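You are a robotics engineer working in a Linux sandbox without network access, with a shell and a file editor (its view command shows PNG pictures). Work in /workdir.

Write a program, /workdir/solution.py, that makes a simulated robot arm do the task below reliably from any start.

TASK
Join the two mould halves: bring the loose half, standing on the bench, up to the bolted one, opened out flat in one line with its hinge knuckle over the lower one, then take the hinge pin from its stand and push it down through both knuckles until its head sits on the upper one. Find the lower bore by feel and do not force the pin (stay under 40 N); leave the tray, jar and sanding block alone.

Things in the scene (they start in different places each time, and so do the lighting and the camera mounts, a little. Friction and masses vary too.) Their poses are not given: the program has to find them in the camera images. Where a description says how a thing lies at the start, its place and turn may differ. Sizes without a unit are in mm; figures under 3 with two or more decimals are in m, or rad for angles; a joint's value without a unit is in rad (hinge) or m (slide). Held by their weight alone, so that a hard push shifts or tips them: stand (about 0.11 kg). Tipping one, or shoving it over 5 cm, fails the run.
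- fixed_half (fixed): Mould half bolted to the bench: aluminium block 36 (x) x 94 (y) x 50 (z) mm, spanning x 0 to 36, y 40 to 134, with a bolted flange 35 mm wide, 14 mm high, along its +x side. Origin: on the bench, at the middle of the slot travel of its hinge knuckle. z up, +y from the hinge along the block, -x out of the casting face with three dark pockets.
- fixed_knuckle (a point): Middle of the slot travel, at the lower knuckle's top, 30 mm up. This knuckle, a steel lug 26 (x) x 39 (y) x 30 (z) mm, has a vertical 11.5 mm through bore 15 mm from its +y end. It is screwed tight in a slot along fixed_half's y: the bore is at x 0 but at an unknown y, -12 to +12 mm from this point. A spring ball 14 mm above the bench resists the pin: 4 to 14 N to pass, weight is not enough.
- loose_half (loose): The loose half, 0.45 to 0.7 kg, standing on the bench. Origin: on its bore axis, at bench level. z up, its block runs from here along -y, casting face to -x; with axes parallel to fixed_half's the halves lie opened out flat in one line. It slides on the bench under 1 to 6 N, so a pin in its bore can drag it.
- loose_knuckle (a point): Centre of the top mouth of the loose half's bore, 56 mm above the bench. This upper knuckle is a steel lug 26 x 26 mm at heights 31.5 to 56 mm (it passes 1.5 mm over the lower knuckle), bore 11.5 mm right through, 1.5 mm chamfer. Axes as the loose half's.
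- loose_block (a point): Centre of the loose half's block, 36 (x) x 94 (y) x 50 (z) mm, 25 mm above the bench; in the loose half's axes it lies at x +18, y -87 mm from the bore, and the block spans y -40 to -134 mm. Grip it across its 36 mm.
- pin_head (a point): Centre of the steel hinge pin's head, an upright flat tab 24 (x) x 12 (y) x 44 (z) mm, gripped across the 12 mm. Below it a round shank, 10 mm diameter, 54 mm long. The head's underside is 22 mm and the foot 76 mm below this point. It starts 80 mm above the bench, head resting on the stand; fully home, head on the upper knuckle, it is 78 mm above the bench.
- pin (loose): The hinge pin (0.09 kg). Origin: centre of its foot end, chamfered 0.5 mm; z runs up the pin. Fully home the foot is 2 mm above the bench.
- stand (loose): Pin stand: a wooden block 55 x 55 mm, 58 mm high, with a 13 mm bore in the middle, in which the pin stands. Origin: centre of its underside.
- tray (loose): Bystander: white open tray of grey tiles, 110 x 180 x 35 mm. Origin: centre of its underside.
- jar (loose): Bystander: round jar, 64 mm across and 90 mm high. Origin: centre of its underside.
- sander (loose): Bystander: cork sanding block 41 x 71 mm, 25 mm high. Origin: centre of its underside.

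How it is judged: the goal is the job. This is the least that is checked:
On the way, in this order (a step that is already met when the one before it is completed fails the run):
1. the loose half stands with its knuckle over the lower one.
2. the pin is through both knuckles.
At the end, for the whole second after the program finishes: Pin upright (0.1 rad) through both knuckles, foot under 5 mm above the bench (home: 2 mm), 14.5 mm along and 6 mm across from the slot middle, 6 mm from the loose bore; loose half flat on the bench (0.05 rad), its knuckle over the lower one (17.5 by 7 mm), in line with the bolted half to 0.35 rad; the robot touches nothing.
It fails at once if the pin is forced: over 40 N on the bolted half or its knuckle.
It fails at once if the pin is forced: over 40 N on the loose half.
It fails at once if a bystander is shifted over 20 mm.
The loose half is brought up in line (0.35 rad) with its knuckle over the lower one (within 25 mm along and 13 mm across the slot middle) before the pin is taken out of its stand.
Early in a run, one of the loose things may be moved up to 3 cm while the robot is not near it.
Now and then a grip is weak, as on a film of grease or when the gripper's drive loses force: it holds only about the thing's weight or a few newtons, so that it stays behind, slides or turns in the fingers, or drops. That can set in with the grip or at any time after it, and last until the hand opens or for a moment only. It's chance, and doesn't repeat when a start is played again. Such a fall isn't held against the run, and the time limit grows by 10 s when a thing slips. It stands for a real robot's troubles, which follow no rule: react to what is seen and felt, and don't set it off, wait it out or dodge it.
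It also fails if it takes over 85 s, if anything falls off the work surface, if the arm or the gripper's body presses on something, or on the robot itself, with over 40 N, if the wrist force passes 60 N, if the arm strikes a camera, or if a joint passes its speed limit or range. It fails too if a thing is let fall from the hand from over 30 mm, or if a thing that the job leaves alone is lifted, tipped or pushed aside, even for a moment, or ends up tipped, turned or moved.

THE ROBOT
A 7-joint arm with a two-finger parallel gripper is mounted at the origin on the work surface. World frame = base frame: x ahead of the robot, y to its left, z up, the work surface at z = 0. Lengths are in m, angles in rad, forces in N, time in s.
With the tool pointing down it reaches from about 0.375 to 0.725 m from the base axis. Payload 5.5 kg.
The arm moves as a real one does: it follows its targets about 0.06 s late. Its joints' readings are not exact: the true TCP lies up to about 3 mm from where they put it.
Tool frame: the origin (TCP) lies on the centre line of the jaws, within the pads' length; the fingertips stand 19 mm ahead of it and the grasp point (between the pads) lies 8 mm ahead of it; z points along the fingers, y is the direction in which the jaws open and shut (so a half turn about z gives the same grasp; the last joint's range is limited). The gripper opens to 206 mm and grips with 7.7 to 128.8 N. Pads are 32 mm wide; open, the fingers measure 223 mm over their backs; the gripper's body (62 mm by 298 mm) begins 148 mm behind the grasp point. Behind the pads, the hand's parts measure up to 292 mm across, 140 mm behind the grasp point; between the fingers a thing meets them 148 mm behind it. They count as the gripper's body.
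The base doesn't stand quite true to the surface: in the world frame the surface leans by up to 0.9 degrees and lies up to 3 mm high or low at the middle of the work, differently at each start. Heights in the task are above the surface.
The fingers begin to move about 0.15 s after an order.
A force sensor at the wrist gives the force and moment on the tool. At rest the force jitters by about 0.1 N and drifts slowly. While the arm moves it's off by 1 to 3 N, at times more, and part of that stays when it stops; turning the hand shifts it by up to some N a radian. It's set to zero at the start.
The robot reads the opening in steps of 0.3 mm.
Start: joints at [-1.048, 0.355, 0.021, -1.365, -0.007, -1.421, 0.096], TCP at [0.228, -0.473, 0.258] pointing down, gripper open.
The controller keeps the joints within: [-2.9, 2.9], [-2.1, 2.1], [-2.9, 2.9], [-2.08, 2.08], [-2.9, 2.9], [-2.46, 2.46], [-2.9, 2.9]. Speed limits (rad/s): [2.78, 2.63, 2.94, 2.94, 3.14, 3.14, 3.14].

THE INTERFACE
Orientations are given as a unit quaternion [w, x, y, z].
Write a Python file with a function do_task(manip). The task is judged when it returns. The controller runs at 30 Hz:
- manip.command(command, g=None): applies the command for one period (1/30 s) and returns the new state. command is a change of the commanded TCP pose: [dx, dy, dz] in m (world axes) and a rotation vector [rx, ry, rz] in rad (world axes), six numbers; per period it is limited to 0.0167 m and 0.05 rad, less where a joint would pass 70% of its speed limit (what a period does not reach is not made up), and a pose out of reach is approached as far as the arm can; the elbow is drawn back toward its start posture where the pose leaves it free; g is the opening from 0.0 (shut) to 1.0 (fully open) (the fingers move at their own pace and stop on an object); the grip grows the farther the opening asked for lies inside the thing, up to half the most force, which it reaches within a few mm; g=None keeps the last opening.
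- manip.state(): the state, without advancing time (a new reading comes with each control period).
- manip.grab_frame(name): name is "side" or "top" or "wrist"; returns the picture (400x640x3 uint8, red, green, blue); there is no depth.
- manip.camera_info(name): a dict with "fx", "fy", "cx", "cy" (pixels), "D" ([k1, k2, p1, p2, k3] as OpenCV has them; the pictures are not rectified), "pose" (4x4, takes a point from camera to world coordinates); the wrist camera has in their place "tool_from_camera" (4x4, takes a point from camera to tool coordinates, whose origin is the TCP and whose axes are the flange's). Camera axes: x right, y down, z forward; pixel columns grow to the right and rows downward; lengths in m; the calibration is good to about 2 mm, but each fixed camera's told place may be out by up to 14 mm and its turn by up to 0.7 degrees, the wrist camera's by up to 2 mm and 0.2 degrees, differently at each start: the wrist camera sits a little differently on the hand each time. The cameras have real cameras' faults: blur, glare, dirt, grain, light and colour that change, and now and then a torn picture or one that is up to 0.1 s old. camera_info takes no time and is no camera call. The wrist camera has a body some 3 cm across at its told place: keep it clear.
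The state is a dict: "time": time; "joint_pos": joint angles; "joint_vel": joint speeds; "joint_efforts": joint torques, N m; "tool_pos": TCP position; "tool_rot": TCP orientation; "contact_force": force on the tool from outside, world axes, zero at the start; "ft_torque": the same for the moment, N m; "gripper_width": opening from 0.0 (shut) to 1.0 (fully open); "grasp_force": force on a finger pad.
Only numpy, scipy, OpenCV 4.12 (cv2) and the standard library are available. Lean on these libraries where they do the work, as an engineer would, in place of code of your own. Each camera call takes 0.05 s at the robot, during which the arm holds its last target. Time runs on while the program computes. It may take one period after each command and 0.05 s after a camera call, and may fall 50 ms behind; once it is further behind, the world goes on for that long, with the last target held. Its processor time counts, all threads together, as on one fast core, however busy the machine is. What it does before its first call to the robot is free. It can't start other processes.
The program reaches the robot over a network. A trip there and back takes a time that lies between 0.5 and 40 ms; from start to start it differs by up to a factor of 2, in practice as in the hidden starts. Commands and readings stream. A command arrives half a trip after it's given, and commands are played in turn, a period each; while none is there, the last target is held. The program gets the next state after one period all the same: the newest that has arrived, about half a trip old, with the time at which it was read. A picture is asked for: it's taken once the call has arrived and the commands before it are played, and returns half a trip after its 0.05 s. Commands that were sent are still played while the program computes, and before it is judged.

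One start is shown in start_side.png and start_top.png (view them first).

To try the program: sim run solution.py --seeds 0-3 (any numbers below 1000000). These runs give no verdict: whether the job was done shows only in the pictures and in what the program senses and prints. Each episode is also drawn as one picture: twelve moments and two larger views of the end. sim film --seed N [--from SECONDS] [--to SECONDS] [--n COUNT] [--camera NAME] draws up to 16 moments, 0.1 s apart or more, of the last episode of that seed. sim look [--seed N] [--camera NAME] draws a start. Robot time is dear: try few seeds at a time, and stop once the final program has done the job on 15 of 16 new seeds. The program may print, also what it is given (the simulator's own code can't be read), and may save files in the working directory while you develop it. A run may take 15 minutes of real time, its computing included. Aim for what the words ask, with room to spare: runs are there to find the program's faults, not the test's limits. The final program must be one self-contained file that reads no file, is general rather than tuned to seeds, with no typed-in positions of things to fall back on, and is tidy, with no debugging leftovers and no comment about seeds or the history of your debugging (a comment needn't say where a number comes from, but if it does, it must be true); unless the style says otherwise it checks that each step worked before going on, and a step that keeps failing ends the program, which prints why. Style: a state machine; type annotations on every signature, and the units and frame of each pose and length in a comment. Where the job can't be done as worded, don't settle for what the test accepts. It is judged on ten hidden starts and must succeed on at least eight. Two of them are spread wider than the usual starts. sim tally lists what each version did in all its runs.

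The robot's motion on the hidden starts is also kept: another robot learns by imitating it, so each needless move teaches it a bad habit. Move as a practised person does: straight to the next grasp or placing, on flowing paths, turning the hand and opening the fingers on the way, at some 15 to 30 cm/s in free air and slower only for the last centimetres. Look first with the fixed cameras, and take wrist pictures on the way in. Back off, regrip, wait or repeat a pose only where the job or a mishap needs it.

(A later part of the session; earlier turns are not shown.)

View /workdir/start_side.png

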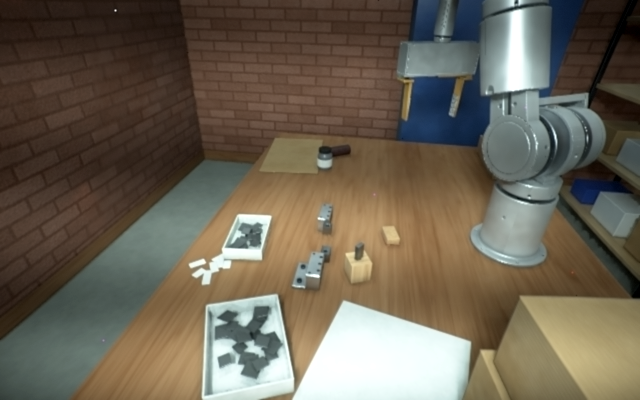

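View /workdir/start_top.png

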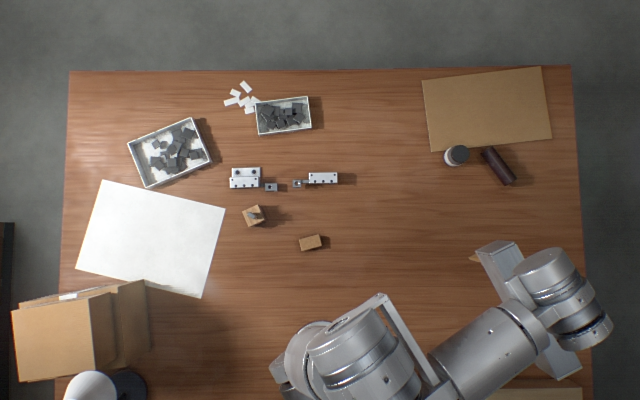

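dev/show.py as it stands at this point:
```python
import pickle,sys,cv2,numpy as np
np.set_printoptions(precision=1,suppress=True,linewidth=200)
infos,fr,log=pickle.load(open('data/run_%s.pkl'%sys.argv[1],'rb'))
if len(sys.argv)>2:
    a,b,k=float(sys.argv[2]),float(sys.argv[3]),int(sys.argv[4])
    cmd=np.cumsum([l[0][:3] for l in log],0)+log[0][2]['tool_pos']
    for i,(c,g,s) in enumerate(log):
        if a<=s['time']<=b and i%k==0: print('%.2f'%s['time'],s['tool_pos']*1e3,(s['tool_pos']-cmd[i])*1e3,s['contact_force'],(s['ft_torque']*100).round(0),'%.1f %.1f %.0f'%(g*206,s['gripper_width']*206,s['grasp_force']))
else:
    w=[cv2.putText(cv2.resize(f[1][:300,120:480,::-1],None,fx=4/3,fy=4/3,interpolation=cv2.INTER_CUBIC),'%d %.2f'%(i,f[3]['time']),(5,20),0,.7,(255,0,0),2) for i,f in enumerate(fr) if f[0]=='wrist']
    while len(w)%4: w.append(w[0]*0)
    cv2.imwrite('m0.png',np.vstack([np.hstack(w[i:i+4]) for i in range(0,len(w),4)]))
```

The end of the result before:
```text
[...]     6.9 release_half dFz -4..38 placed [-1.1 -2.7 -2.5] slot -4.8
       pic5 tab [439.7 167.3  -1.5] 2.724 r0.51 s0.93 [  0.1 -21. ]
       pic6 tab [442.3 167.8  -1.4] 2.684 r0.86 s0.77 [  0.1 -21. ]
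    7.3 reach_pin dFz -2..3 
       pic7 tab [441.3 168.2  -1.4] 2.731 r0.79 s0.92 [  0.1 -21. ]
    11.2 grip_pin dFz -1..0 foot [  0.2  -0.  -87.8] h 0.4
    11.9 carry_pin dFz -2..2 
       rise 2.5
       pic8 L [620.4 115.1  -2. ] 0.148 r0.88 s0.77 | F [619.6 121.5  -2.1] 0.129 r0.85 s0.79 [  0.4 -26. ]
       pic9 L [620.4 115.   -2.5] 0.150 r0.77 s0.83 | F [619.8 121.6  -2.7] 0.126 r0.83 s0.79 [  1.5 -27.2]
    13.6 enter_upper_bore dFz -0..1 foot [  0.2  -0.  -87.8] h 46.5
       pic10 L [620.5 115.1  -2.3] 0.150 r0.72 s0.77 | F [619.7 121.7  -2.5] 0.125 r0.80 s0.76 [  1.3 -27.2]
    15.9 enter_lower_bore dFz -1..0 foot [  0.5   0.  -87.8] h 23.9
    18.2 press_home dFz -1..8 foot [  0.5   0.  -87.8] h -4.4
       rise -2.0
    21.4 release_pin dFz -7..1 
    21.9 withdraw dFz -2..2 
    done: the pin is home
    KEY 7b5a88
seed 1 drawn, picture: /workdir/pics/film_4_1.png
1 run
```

View /workdir/pics/film_4_1.png

```bash
cd /workdir/dev; python3 show.py 7b5a88 4.5 7.5 1; python3 show.py 7b5a88 13.4 22 3
```

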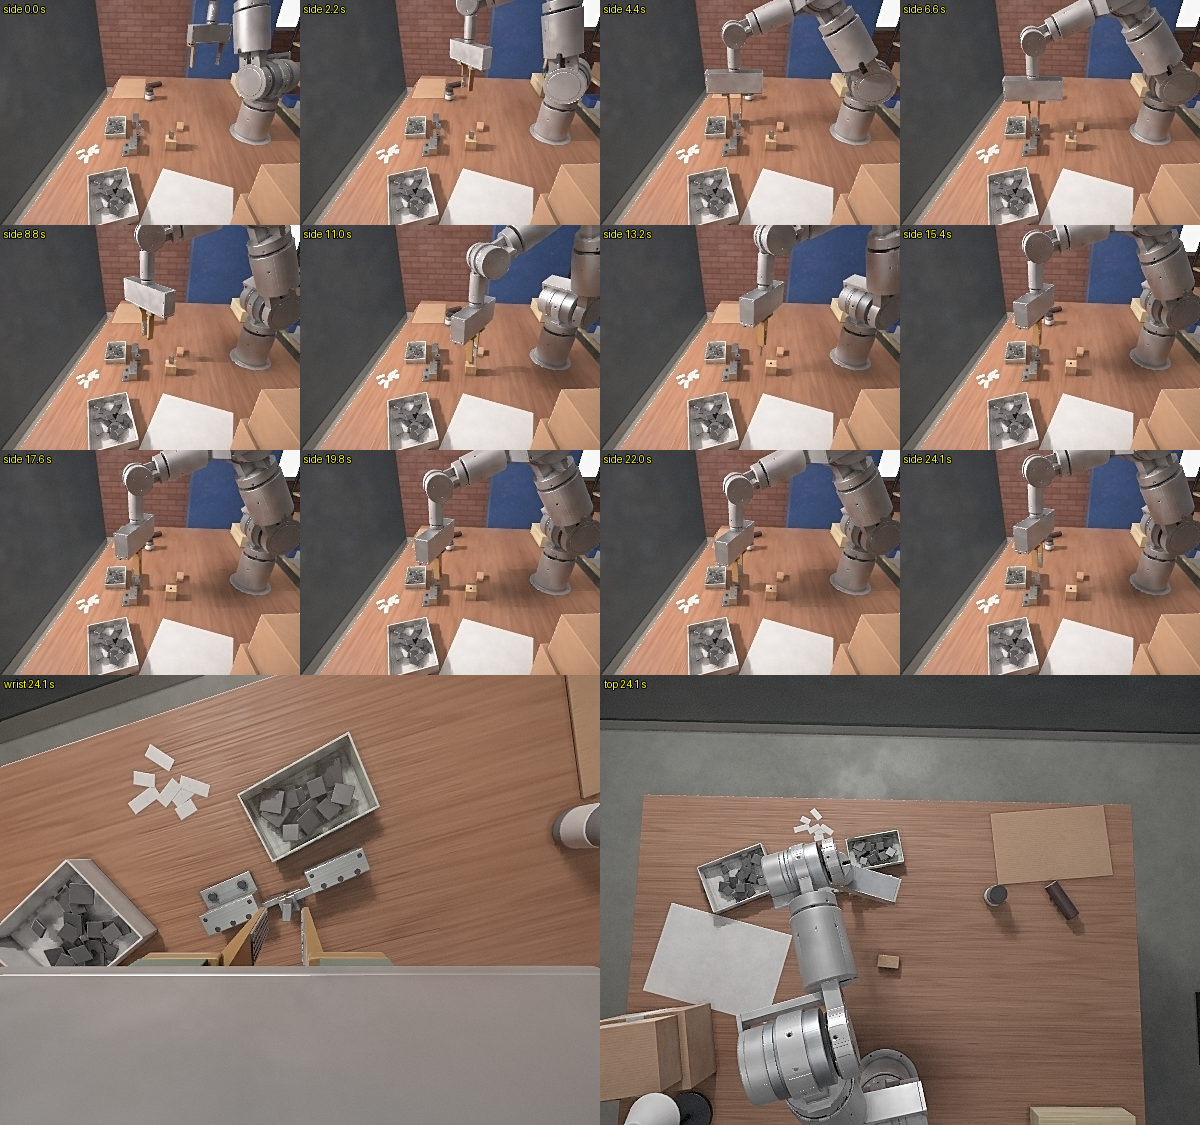

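```text
4.50 [653.8  -9.7  66.9] [-0.6 -0.3  6.5] [-3.6  7.4  0.3] [2. 1. 8.] 56.0 55.9 0
4.53 [653.6  -9.7  64. ] [-0.8 -0.3  5.5] [-3.4  7.1 -0.5] [1. 1. 7.] 56.0 55.9 0
4.57 [653.5  -9.7  61.4] [-0.9 -0.3  4.5] [-3.2  7.  -0.5] [1. 2. 7.] 56.0 55.9 0
4.60 [653.5  -9.7  59.2] [-0.9 -0.3  3.4] [-3.2  6.7 -0.4] [0. 1. 8.] 56.0 55.9 0
4.63 [653.5  -9.7  57.3] [-0.9 -0.3  2.5] [-2.9  7.  -0.7] [1. 2. 8.] 56.0 55.9 0
4.67 [653.6  -9.7  55.8] [-0.9 -0.3  1.7] [-3.5  6.5 -0.9] [1. 1. 9.] 35.4 55.9 0
4.70 [653.7  -9.7  54.8] [-0.8 -0.3  1. ] [-3.2  6.5 -0.6] [ 0. -3.  8.] 35.4 55.9 0
4.73 [653.6  -9.7  53.9] [-0.8 -0.3  0.4] [-3.3  6.9 -0.3] [ 1. -2.  8.] 35.4 55.9 0
4.77 [653.4  -9.7  53.3] [-1.  -0.3 -0.2] [-3.3  7.2 -0.3] [ 1. -2.  7.] 35.4 55.9 0
4.80 [653.1  -9.7  52.9] [-1.3 -0.3 -0.6] [-3.3  7.1  0. ] [ 1. -2.  8.] 35.4 55.9 0
4.83 [652.6  -9.7  52.6] [-1.8 -0.3 -0.9] [-3.4  7.  -0.1] [ 1. -3.  7.] 35.4 55.6 0
4.87 [652.2  -9.7  52.4] [-2.2 -0.3 -1. ] [-3.5  6.9 -0.3] [1. 2. 7.] 35.4 51.9 0
4.90 [651.8  -9.7  52.4] [-2.6 -0.3 -1.1] [-4.   6.9 -0.1] [1. 3. 8.] 35.4 45.7 0
4.93 [652.   -9.6  52.6] [-2.4 -0.3 -0.9] [-4.5  6.7  0.8] [-2.  8.  9.] 35.4 40.4 0
4.97 [652.3  -9.6  52.8] [-2.1 -0.3 -0.6] [-2.6  6.6 -0.3] [  4. -29.   8.] 35.4 38.0 1
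5.00 [652.7  -9.6  53.1] [-1.7 -0.3 -0.3] [-3.5  6.6 -0.3] [  5. -13.   9.] 35.4 36.7 0
5.03 [653.2  -9.6  53.4] [-1.2 -0.3 -0.1] [-3.9  6.1 -7.2] [ -5. -11.   6.] 35.4 36.1 7
5.07 [653.5  -9.6  53.6] [-0.9 -0.2  0.1] [-2.8  6.8 -6. ] [  3. -18.   7.] 35.4 35.8 22
5.10 [653.7  -9.6  53.6] [-0.7 -0.2  0.1] [-3.3  7.3 -6.8] [ 2. -6.  7.] 35.4 35.8 24
5.13 [653.9  -9.6  53.6] [-0.5 -0.2  0.1] [-3.4  7.1 -6.6] [1. 2. 8.] 35.4 35.8 24
5.17 [653.9  -9.6  53.5] [-0.5 -0.3  0. ] [-3.7  7.  -6.6] [ 1. -0.  8.] 35.4 35.8 24
5.29 [654.1  -9.8  53.4] [-0.3 -0.5 -0.1] [-4.1  6.9 -6.6] [-0.  4.  7.] 35.4 35.8 24
5.33 [654.2  -9.9  53.5] [-0.2 -0.6 -0.1] [-3.8  6.5 -6.3] [-5.  1.  8.] 35.4 35.8 24
5.36 [654.3  -9.9  53.5] [-0.1 -0.5 -0.4] [-3.6  6.5 -6.5] [-8. -1.  7.] 35.4 35.8 24
5.39 [654.3  -9.6  53.5] [-0.1 -0.2 -0.9] [-4.   6.9 -7. ] [-0.  3.  7.] 35.4 35.8 24
5.42 [654.3  -9.2  53.7] [-0.1  0.1 -1.6] [-4.   7.1 -7.1] [6. 7. 8.] 35.4 35.8 24
5.46 [654.5  -9.1  53.9] [ 0.1  0.3 -2.3] [-4.2  7.2 -7.2] [ 8. 10.  7.] 35.4 35.8 24
5.49 [654.9  -9.   54.3] [ 0.5  0.3 -2.9] [-3.8  7.1 -7.1] [4. 8. 8.] 35.4 35.8 24
5.53 [655.5  -9.1  54.9] [ 1.1  0.2 -3.4] [-3.9  6.8 -6.7] [-1. 11.  8.] 35.4 35.8 24
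5.56 [656.2  -9.3  55.5] [ 1.7  0.1 -3.6] [-2.1  6.9 -6.6] [  2. -14.   8.] 35.4 35.8 24
5.59 [656.3  -9.4  56.3] [ 1.9 -0.2 -3.5] [-2.9  7.  -7. ] [ -2. -10.   8.] 35.4 35.8 24
5.62 [656.1  -9.5  57. ] [ 1.6 -0.6 -3.2] [-3.9  6.9 -6.6] [-3.  1.  9.] 35.4 35.8 24
5.66 [655.8  -9.6  57.7] [ 1.2 -1.1 -2.7] [-4.1  6.6 -6.5] [-4.  8.  8.] 35.4 35.8 24
5.69 [655.6  -9.5  58.3] [ 1.  -1.7 -2.1] [-4.2  6.4 -6.5] [-6.  9.  8.] 35.4 35.8 24
5.72 [655.5  -9.2  58.8] [ 0.9 -2.4 -1.7] [-4.   6.6 -6.5] [-6.  6.  8.] 35.4 35.8 24
5.76 [655.5  -8.8  59.2] [ 1.  -3.3 -1.3] [-3.8  6.6 -6.6] [-8.  2.  8.] 35.4 35.8 24
5.79 [655.5  -8.2  59.4] [ 1.  -4.3 -1. ] [-3.6  6.2 -6.7] [-9. -2.  8.] 35.4 35.8 24
5.83 [655.4  -7.4  59.6] [ 0.9 -5.3 -0.9] [-3.6  5.9 -6.5] [-12.  -1.   7.] 35.4 35.8 24
5.86 [655.2  -6.3  59.7] [ 0.7 -6.4 -0.8] [-3.5  5.8 -6.7] [-14.   1.   7.] 35.4 35.8 24
5.89 [654.9  -4.8  59.7] [ 0.6 -7.4 -0.7] [-4.   6.  -7.1] [-15.   3.   8.] 35.4 35.8 24
5.92 [654.6  -3.   59.8] [ 0.5 -8.3 -0.7] [-4.2  6.2 -7.3] [-14.   3.   7.] 35.4 35.8 24
5.96 [654.4  -0.8  59.9] [ 0.4 -9.  -0.6] [-4.3  5.8 -7.2] [-14.   4.   8.] 35.4 35.8 24
5.99 [654.2   1.8  59.9] [ 0.4 -9.5 -0.5] [-4.6  5.5 -6.7] [-12.   2.   8.] 35.4 35.8 24
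6.03 [654.    4.7  60. ] [ 0.4 -9.8 -0.3] [-3.6  6.  -6.7] [-10.   1.   8.] 35.4 35.8 24
6.06 [653.8   7.8  60. ] [ 0.4 -9.9 -0.2] [-3.3  5.8 -6.1] [-8. -0.  7.] 35.4 35.8 24
6.09 [653.5  11.2  60. ] [ 0.4 -9.8  0.1] [-3.5  6.9 -6.6] [-5. -0.  8.] 35.4 35.8 24
6.12 [653.1  14.6  60. ] [ 0.4 -9.6  0.4] [-3.5  7.1 -6.8] [-2.  1.  7.] 35.4 35.8 24
6.16 [652.8  18.1  60. ] [ 0.3 -9.1  0.8] [-3.1  7.1 -7. ] [1. 1. 8.] 35.4 35.8 24
6.19 [652.4  21.6  60. ] [ 0.3 -8.5  1.2] [-3.6  7.8 -6.8] [5. 1. 8.] 35.4 35.8 24
6.22 [652.  25.  60.] [ 0.2 -7.8  1.7] [-3.8  8.1 -6.3] [7. 2. 7.] 35.4 35.8 24
6.26 [651.6  28.2  60. ] [ 0.1 -7.   2.3] [-3.7  7.9 -6.2] [9. 1. 7.] 35.4 35.8 24
6.29 [651.3  31.2  60. ] [ 0.1 -6.2  2.8] [-4.5  7.3 -6.9] [ 7. 21.  8.] 35.4 35.8 24
6.33 [651.6  34.   60. ] [ 0.6 -5.2  3.3] [-4.7  7.4 -7.1] [10. 13.  9.] 35.4 35.8 24
6.36 [652.1  36.6  60. ] [ 1.4 -4.2  3.8] [-3.7  8.  -6.7] [13.  0.  8.] 35.4 35.8 24
6.39 [652.7  38.9  60. ] [ 2.1 -3.1  4.1] [-3.5  8.2 -6.4] [16. -6.  8.] 35.4 35.8 24
6.42 [652.9  40.8  59.8] [ 2.5 -2.2  4.3] [-2.5  8.4 -6.2] [16. -8.  8.] 35.4 35.8 24
6.46 [652.8  42.2  59.6] [ 2.5 -1.4  4.3] [-3.5  7.8 -6.7] [16. -3.  8.] 35.4 35.8 24
6.49 [652.5  43.3  59.3] [ 2.2 -0.8  4.4] [-3.5  7.5 -7.2] [14.  2.  8.] 35.4 35.8 24
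6.53 [652.1  44.   59. ] [ 1.9 -0.3  4.5] [-3.6  7.3 -6.6] [13.  8.  8.] 35.4 35.8 24
6.56 [651.8  44.4  58.8] [ 1.6 -0.   4.5] [-3.8  7.5 -6.4] [11.  9.  8.] 35.4 35.8 24
6.59 [651.5  44.6  58.3] [1.3 0.1 4.3] [-3.8  7.4 -6.4] [9. 8. 8.] 35.4 35.8 24
6.62 [651.4  44.5  57.8] [1.2 0.1 4. ] [-3.6  7.5 -6.4] [7. 5. 8.] 35.4 35.8 24
6.66 [651.2  44.3  57.2] [ 1.  -0.1  3.6] [-3.7  7.  -6.5] [4. 1. 7.] 35.4 35.8 24
6.69 [651.   44.   56.5] [ 0.8 -0.4  3.2] [-3.9  6.7 -6.1] [2. 2. 8.] 35.4 35.8 24
6.72 [650.8  43.7  55.8] [ 0.6 -0.8  2.7] [-3.8  6.3 -6.2] [-0.  2.  7.] 35.4 35.8 24
6.76 [650.5  43.4  55.1] [ 0.3 -1.1  2.2] [-3.7  6.7 -6.4] [-3.  3.  8.] 35.4 35.8 24
6.79 [650.2  43.2  54.5] [ 0.  -1.3  1.8] [-3.7  6.7 -7.1] [-3.  4.  8.] 35.4 35.8 24
6.83 [650.   43.1  53.9] [-0.2 -1.4  1.5] [-3.8  6.8 -6.9] [-3.  4.  7.] 35.4 35.8 24
6.86 [649.8  43.   53.4] [-0.4 -1.4  1.2] [-4.3  8.3  3.5] [ 26. -19.   9.] 35.4 35.8 24
6.89 [649.8  43.   53.2] [-0.4 -1.5  0.4] [-5.3 10.7 41.2] [116.  85.   3.] 56.0 35.8 24
6.92 [649.8  43.   53.3] [-0.4 -1.4  0.4] [-5.2  9.3 30. ] [63. 82. -1.] 56.0 35.8 24
6.96 [649.8  43.1  53.3] [-0.4 -1.4  0.5] [-1.7  7.7 14.6] [ 14. -40.  -4.] 56.0 35.8 24
6.99 [649.7  43.   53.4] [-0.5 -1.4  0.5] [-1.   6.8  5.2] [ -4. -69.   8.] 56.0 35.8 24
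7.03 [649.6  43.1  53.4] [-0.6 -1.4  0.5] [-1.3  6.7  5.5] [ -8. -67.   9.] 56.0 35.8 24
7.06 [649.5  43.1  53.3] [-0.7 -1.4  0.5] [1.1 6.7 2.8] [ -5. -93.   8.] 56.0 36.4 2
7.09 [649.2  43.1  53.2] [-1.  -1.4  0.3] [-3.1  6.9  0.5] [ 1. -5.  8.] 56.0 40.1 0
7.12 [648.9  43.2  52.9] [-1.3 -1.3  0. ] [-4.4  7.1  0.1] [-0.  8.  9.] 56.0 46.3 0
7.16 [648.7  43.3  52.7] [-1.5 -1.2 -0.2] [-4.1  7.2 -0.5] [0. 4. 8.] 56.0 51.1 0
7.19 [648.6  43.4  52.5] [-1.6 -1.1 -0.4] [-4.2  7.  -0. ] [1. 2. 8.] 56.0 53.5 0
7.43 [650.4  43.8  53. ] [ 0.2 -0.6  0.1] [-3.4  7.   0.3] [2. 0. 8.] 56.0 55.9 0
7.47 [650.4  43.8  53. ] [ 0.2 -0.7 -0. ] [-3.7  6.6  0.3] [-0.  1.  8.] 56.0 55.9 0
7.50 [650.4  43.9  53. ] [ 0.2 -0.6 -0.5] [-3.8  6.4  0.2] [-5.  1.  8.] 56.0 55.9 0
13.43 [551.2 134.8 172.7] [-23.2   5.9   1.8] [ 2.   1.9 -1.6] [-1. -3.  6.] 8.0 11.8 64
13.53 [576.4 126.7 172.6] [-18.6   4.2   1.7] [ 2.2  2.3 -2. ] [-4. -8.  7.] 8.0 11.8 64
13.62 [598.2 120.  172.5] [-14.8   3.1   1.6] [ 3.5  2.2 -0.6] [ -5. -16.   6.] 8.0 11.8 64
13.82 [620.2 114.2 171.9] [ 0.3 -0.7  2.2] [ 3.4  3.6 -1. ] [ 14. -16.   6.] 8.0 11.8 64
13.92 [619.3 112.6 170.4] [-1.2 -2.7  4.1] [ 2.6  2.5 -0.6] [ -7. -15.   5.] 8.0 11.8 64
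14.02 [619.2 114.2 168.5] [-1.1 -2.   6.8] [ 1.   2.6 -0.6] [0. 9. 5.] 8.0 11.8 64
14.12 [620.9 115.3 164.7] [ 0.7 -1.6  7. ] [ 2.5  2.9 -0.4] [ 1. -9.  6.] 8.0 11.8 64
14.22 [619.6 115.3 159.2] [-0.5 -1.6  4.8] [ 1.4  2.5 -0.9] [-2.  3.  6.] 8.0 11.8 64
14.32 [619.  116.  154.7] [-1.1 -1.   3. ] [ 1.1  2.9 -1.1] [-1.  2.  6.] 8.0 11.8 64
14.51 [619.7 117.7 150.3] [-0.5  0.7  0.9] [ 1.7  3.6 -1.6] [ 3. -0.  6.] 8.0 11.8 64
14.61 [620.  117.9 149.9] [-0.1  0.9  2.5] [ 1.5  3.1 -0.4] [-0.  1.  6.] 8.0 11.8 64
14.71 [620.7 117.9 148.5] [0.6 1.  2.6] [ 1.9  3.2 -0.7] [ 0. -3.  6.] 8.0 11.8 64
14.81 [620.  117.6 146.4] [-0.1  0.7  1.7] [ 1.6  2.9 -1.2] [1. 2. 5.] 8.0 11.8 64
14.91 [619.8 117.  144.8] [-0.3  0.1  1.2] [ 1.4  2.9 -0.7] [-0.  1.  6.] 8.0 11.8 64
15.01 [620.2 116.7 143.8] [ 0.  -0.2  1.4] [ 1.6  2.5 -0.7] [-1. -1.  5.] 8.0 11.8 64
15.11 [620.4 116.6 142.9] [ 0.3 -0.4  1.6] [ 1.6  2.5 -0.8] [-0. -1.  4.] 8.0 11.8 64
15.21 [620.4 116.6 141.8] [ 0.2 -0.4  1.5] [ 1.4  2.6 -1.1] [-0.  0.  5.] 8.0 11.8 64
15.31 [620.3 116.6 140.6] [ 0.2 -0.4  1.5] [ 1.5  3.1 -1.1] [-1. -0.  6.] 8.0 11.8 64
15.41 [620.3 116.6 139.5] [ 0.1 -0.3  1.4] [ 1.8  2.8 -0.8] [ 0. -0.  6.] 8.0 11.8 64
15.51 [620.3 116.6 138.4] [ 0.2 -0.3  1.5] [ 1.7  3.2 -0.8] [-0. -0.  6.] 8.0 11.8 64
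15.61 [620.3 116.6 137.3] [ 0.2 -0.3  1.7] [ 1.5  2.9 -0.9] [0. 0. 4.] 8.0 11.8 64
15.71 [620.4 116.6 136. ] [ 0.2 -0.3  2. ] [ 1.1  3.  -1. ] [-0.  0.  5.] 8.0 11.8 64
15.81 [620.4 116.6 134.3] [ 0.2 -0.3  2.3] [ 1.7  3.2 -1. ] [0. 1. 6.] 8.0 11.8 64
15.91 [620.3 116.6 132.4] [ 0.2 -0.3  2.3] [ 1.5  3.2 -1. ] [-1. -0.  5.] 8.0 11.8 64
16.11 [619.9 116.5 128.6] [-0.3 -0.4  0.6] [ 1.2  2.3 -1.3] [-1.  0.  6.] 8.0 11.8 64
16.21 [620.1 116.6 128.3] [ 0.  -0.5  2.2] [ 1.3  2.7 -0.6] [-2.  0.  5.] 8.0 11.8 64
16.31 [620.9 116.7 126.9] [ 0.9 -0.8  2.6] [ 1.6  3.1 -0.5] [-2.  7.  6.] 8.0 11.8 64
16.41 [620.2 117.  124.6] [ 0.3 -0.9  1.9] [ 1.5  2.9 -0.9] [-1.  1.  5.] 8.0 11.8 64
16.51 [619.7 117.3 122.8] [-0.1 -0.9  1.3] [ 1.2  2.7 -1.2] [-0.  1.  6.] 8.0 11.8 64
16.61 [619.8 117.6 121.7] [ 0.  -0.6  1.2] [ 1.6  2.5 -0.8] [-16.  -2.   6.] 8.0 11.8 64
16.71 [620.  117.8 120.9] [ 0.2 -0.5  1.3] [ 1.6  1.9 -0.6] [-39.  -3.   5.] 8.0 11.8 64
16.81 [620. 118. 120.] [ 0.2 -0.3  1.2] [ 1.7  2.  -0.5] [-44.  -7.   4.] 8.0 11.8 64
16.91 [619.9 117.9 119.2] [ 0.2 -0.3  1.1] [ 1.8  1.8 -0.8] [-37.  -6.   6.] 8.0 11.8 64
17.01 [620.  117.9 118.5] [ 0.2 -0.3  1.1] [ 1.6  1.9 -0.6] [-33.  -4.   5.] 8.0 11.8 64
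17.11 [620.  117.9 117.8] [ 0.2 -0.3  1.1] [ 1.6  2.1 -0.4] [-30.  -4.   5.] 8.0 11.8 64
17.21 [620.  117.9 117.1] [ 0.2 -0.3  1.1] [ 1.5  2.5 -0.7] [-28.  -3.   7.] 8.0 11.8 64
17.31 [619.9 117.9 116.4] [ 0.2 -0.3  1.1] [ 1.8  2.2 -0.9] [-29.  -5.   6.] 8.0 11.8 64
17.41 [619.9 117.9 115.7] [ 0.2 -0.3  1.1] [ 1.6  2.1 -1. ] [-29.  -4.   5.] 8.0 11.8 64
17.51 [619.9 117.9 115. ] [ 0.2 -0.4  1.1] [ 1.8  2.2 -1. ] [-28.  -4.   5.] 8.0 11.8 64
17.61 [619.9 117.9 114.3] [ 0.1 -0.3  1.1] [ 1.4  2.3 -0.5] [-28.  -3.   5.] 8.0 11.8 64
17.71 [619.9 117.9 113.6] [ 0.2 -0.3  1.1] [ 1.8  2.4 -0.9] [-27.  -4.   7.] 8.0 11.8 64
17.81 [619.9 117.9 112.9] [ 0.2 -0.3  1.1] [ 1.7  2.3 -0.5] [-29.  -4.   5.] 8.0 11.8 64
17.91 [619.9 117.9 112.2] [ 0.1 -0.3  1.1] [ 1.9  2.3 -0.6] [-27.  -4.   6.] 8.0 11.8 64
18.01 [619.9 117.9 111.5] [ 0.2 -0.3  1.2] [ 1.6  2.3 -0.6] [-27.  -3.   5.] 8.0 11.8 64
18.11 [620.  117.9 110.7] [ 0.2 -0.3  1.4] [ 1.9  2.4 -0.6] [-27.  -4.   5.] 8.0 11.8 64
18.21 [620.  117.9 109.7] [ 0.2 -0.3  1.6] [ 1.7  2.3 -0.7] [-26.  -4.   4.] 8.0 11.8 64
18.31 [620.  117.9 108.5] [ 0.2 -0.3  1.8] [ 1.9  2.1 -0.8] [-26.  -4.   5.] 8.0 11.8 64
18.41 [619.9 117.9 107.1] [ 0.2 -0.3  1.7] [ 2.   1.9 -0.6] [-25.  -3.   6.] 8.0 11.8 64
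18.51 [619.9 117.9 105.6] [ 0.1 -0.3  1.7] [ 1.4  2.2 -0.7] [-24.  -3.   6.] 8.0 11.8 64
18.61 [619.9 117.9 104.2] [ 0.1 -0.3  1.7] [ 1.8  2.5 -0.8] [-23.  -2.   6.] 8.0 11.8 64
18.71 [619.9 117.9 102.9] [ 0.1 -0.3  1.7] [ 1.7  1.8 -0.7] [-21.  -3.   6.] 8.0 11.8 64
18.81 [619.9 117.9 101.5] [ 0.1 -0.3  1.7] [ 1.9  2.3 -0.8] [-21.  -3.   5.] 8.0 11.8 64
18.91 [619.9 117.9 100.1] [ 0.1 -0.3  1.7] [ 1.8  2.  -0.8] [-20.  -2.   5.] 8.0 11.8 64
19.01 [619.9 117.9  98.7] [ 0.1 -0.3  1.7] [ 1.6  2.2 -0.6] [-19.  -2.   6.] 8.0 11.8 64
19.11 [619.9 117.9  97.3] [ 0.1 -0.3  1.7] [ 1.4  2.1 -0.9] [-18.  -2.   5.] 8.0 11.8 64
19.21 [619.8 117.9  95.9] [ 0.  -0.3  1.7] [0.4 2.3 0.3] [-18.  40.   6.] 8.0 11.8 64
19.31 [619.7 117.9  94.5] [-0.1 -0.4  1.5] [0.6 2.1 0.8] [-18.  53.   6.] 8.0 11.8 64
19.41 [619.6 117.9  93.3] [-0.1 -0.4  1.2] [0.4 2.3 0.2] [-21.  54.   6.] 8.0 11.8 64
19.51 [619.6 117.9  92.3] [-0.1 -0.4  1. ] [0.1 2.3 0.2] [-22.  63.   6.] 8.0 11.8 64
19.61 [619.7 117.9  91.5] [-0.1 -0.4  0.9] [-0.6  2.2  0.1] [-23.  75.   6.] 8.0 11.8 64
19.71 [619.7 117.9  90.9] [-0.1 -0.4  0.9] [-1.   2.1  0.1] [-21.  87.   5.] 8.0 11.8 64
19.81 [619.7 117.9  90.4] [-0.1 -0.4  0.9] [-1.1  1.8  0.1] [-22.  98.   5.] 8.0 11.8 64
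19.91 [619.7 117.9  89.8] [-0.1 -0.4  0.9] [-1.3  2.1 -0.3] [-21. 107.   5.] 8.0 11.8 64
20.01 [619.7 117.9  89.2] [-0.1 -0.3  0.9] [-1.6  2.4 -0.2] [-20. 115.   6.] 8.0 11.8 64
20.11 [619.7 117.9  88.6] [-0.1 -0.3  0.9] [-1.8  2.4 -0.3] [-19. 119.   5.] 8.0 11.8 64
20.21 [619.8 117.9  88. ] [-0.  -0.3  0.9] [-1.9  2.5 -0.1] [-18. 121.   6.] 8.0 11.8 64
20.31 [619.8 117.9  87.4] [ 0.  -0.3  0.9] [-2.   2.4 -0.4] [-18. 124.   6.] 8.0 11.8 64
20.41 [619.8 117.9  86.8] [ 0.1 -0.3  1. ] [-1.9  2.5 -0.4] [-16. 127.   6.] 8.0 11.8 64
20.51 [619.9 117.9  86.2] [ 0.1 -0.3  1. ] [-1.7  2.6 -0.3] [-15. 128.   6.] 8.0 11.8 64
20.61 [619.9 117.9  85.6] [ 0.1 -0.3  1. ] [-2.2  2.3 -0.1] [-16. 129.   6.] 8.0 11.8 64
20.71 [619.9 117.9  85. ] [ 0.1 -0.3  1. ] [-1.8  2.4 -0.2] [-14. 129.   5.] 8.0 11.8 64
20.81 [619.9 117.9  84.4] [ 0.1 -0.3  1. ] [-2.2  2.2  0.1] [-14. 131.   5.] 8.0 11.8 64
20.91 [619.9 117.9  83.8] [ 0.1 -0.3  1. ] [-2.4  2.2 -0.3] [-13. 131.   6.] 8.0 11.8 64
21.01 [619.9 117.9  83.2] [ 0.1 -0.3  1. ] [-2.2  2.6 -0.2] [-13. 131.   6.] 8.0 11.8 64
21.11 [619.9 117.9  82.6] [ 0.1 -0.3  1. ] [-2.2  2.4 -0.1] [-13. 132.   5.] 8.0 11.8 64
21.21 [619.9 117.9  82. ] [ 0.1 -0.3  1. ] [-2.1  2.5  0. ] [-13. 132.   6.] 8.0 11.8 64
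21.31 [619.9 117.9  81.4] [ 0.1 -0.4  1. ] [-2.2  2.4  0. ] [-13. 132.   6.] 8.0 11.8 64
21.41 [620.1 118.   81. ] [ 0.3 -0.3  1.2] [-3.1  3.3  6.7] [  7. 165.   6.] 8.0 11.8 64
21.51 [620.3 118.   80.7] [ 0.5 -0.2  0.3] [-3.5  3.7  8.1] [ 21. 169.   6.] 40.0 11.8 64
21.61 [620.2 118.1  80.7] [ 0.4 -0.1  0.2] [-2.9  2.2  6.4] [-27. 149.   6.] 40.0 11.8 64
21.71 [620.6 118.1  80.7] [ 0.8 -0.2  0.3] [1.8 3.1 0.4] [ 2. -4.  7.] 40.0 22.2 0
21.91 [620.5 118.2  80.7] [ 0.7 -0.1  0.2] [ 1.5  2.9 -0.1] [-0.  0.  6.] 40.0 39.6 0
```

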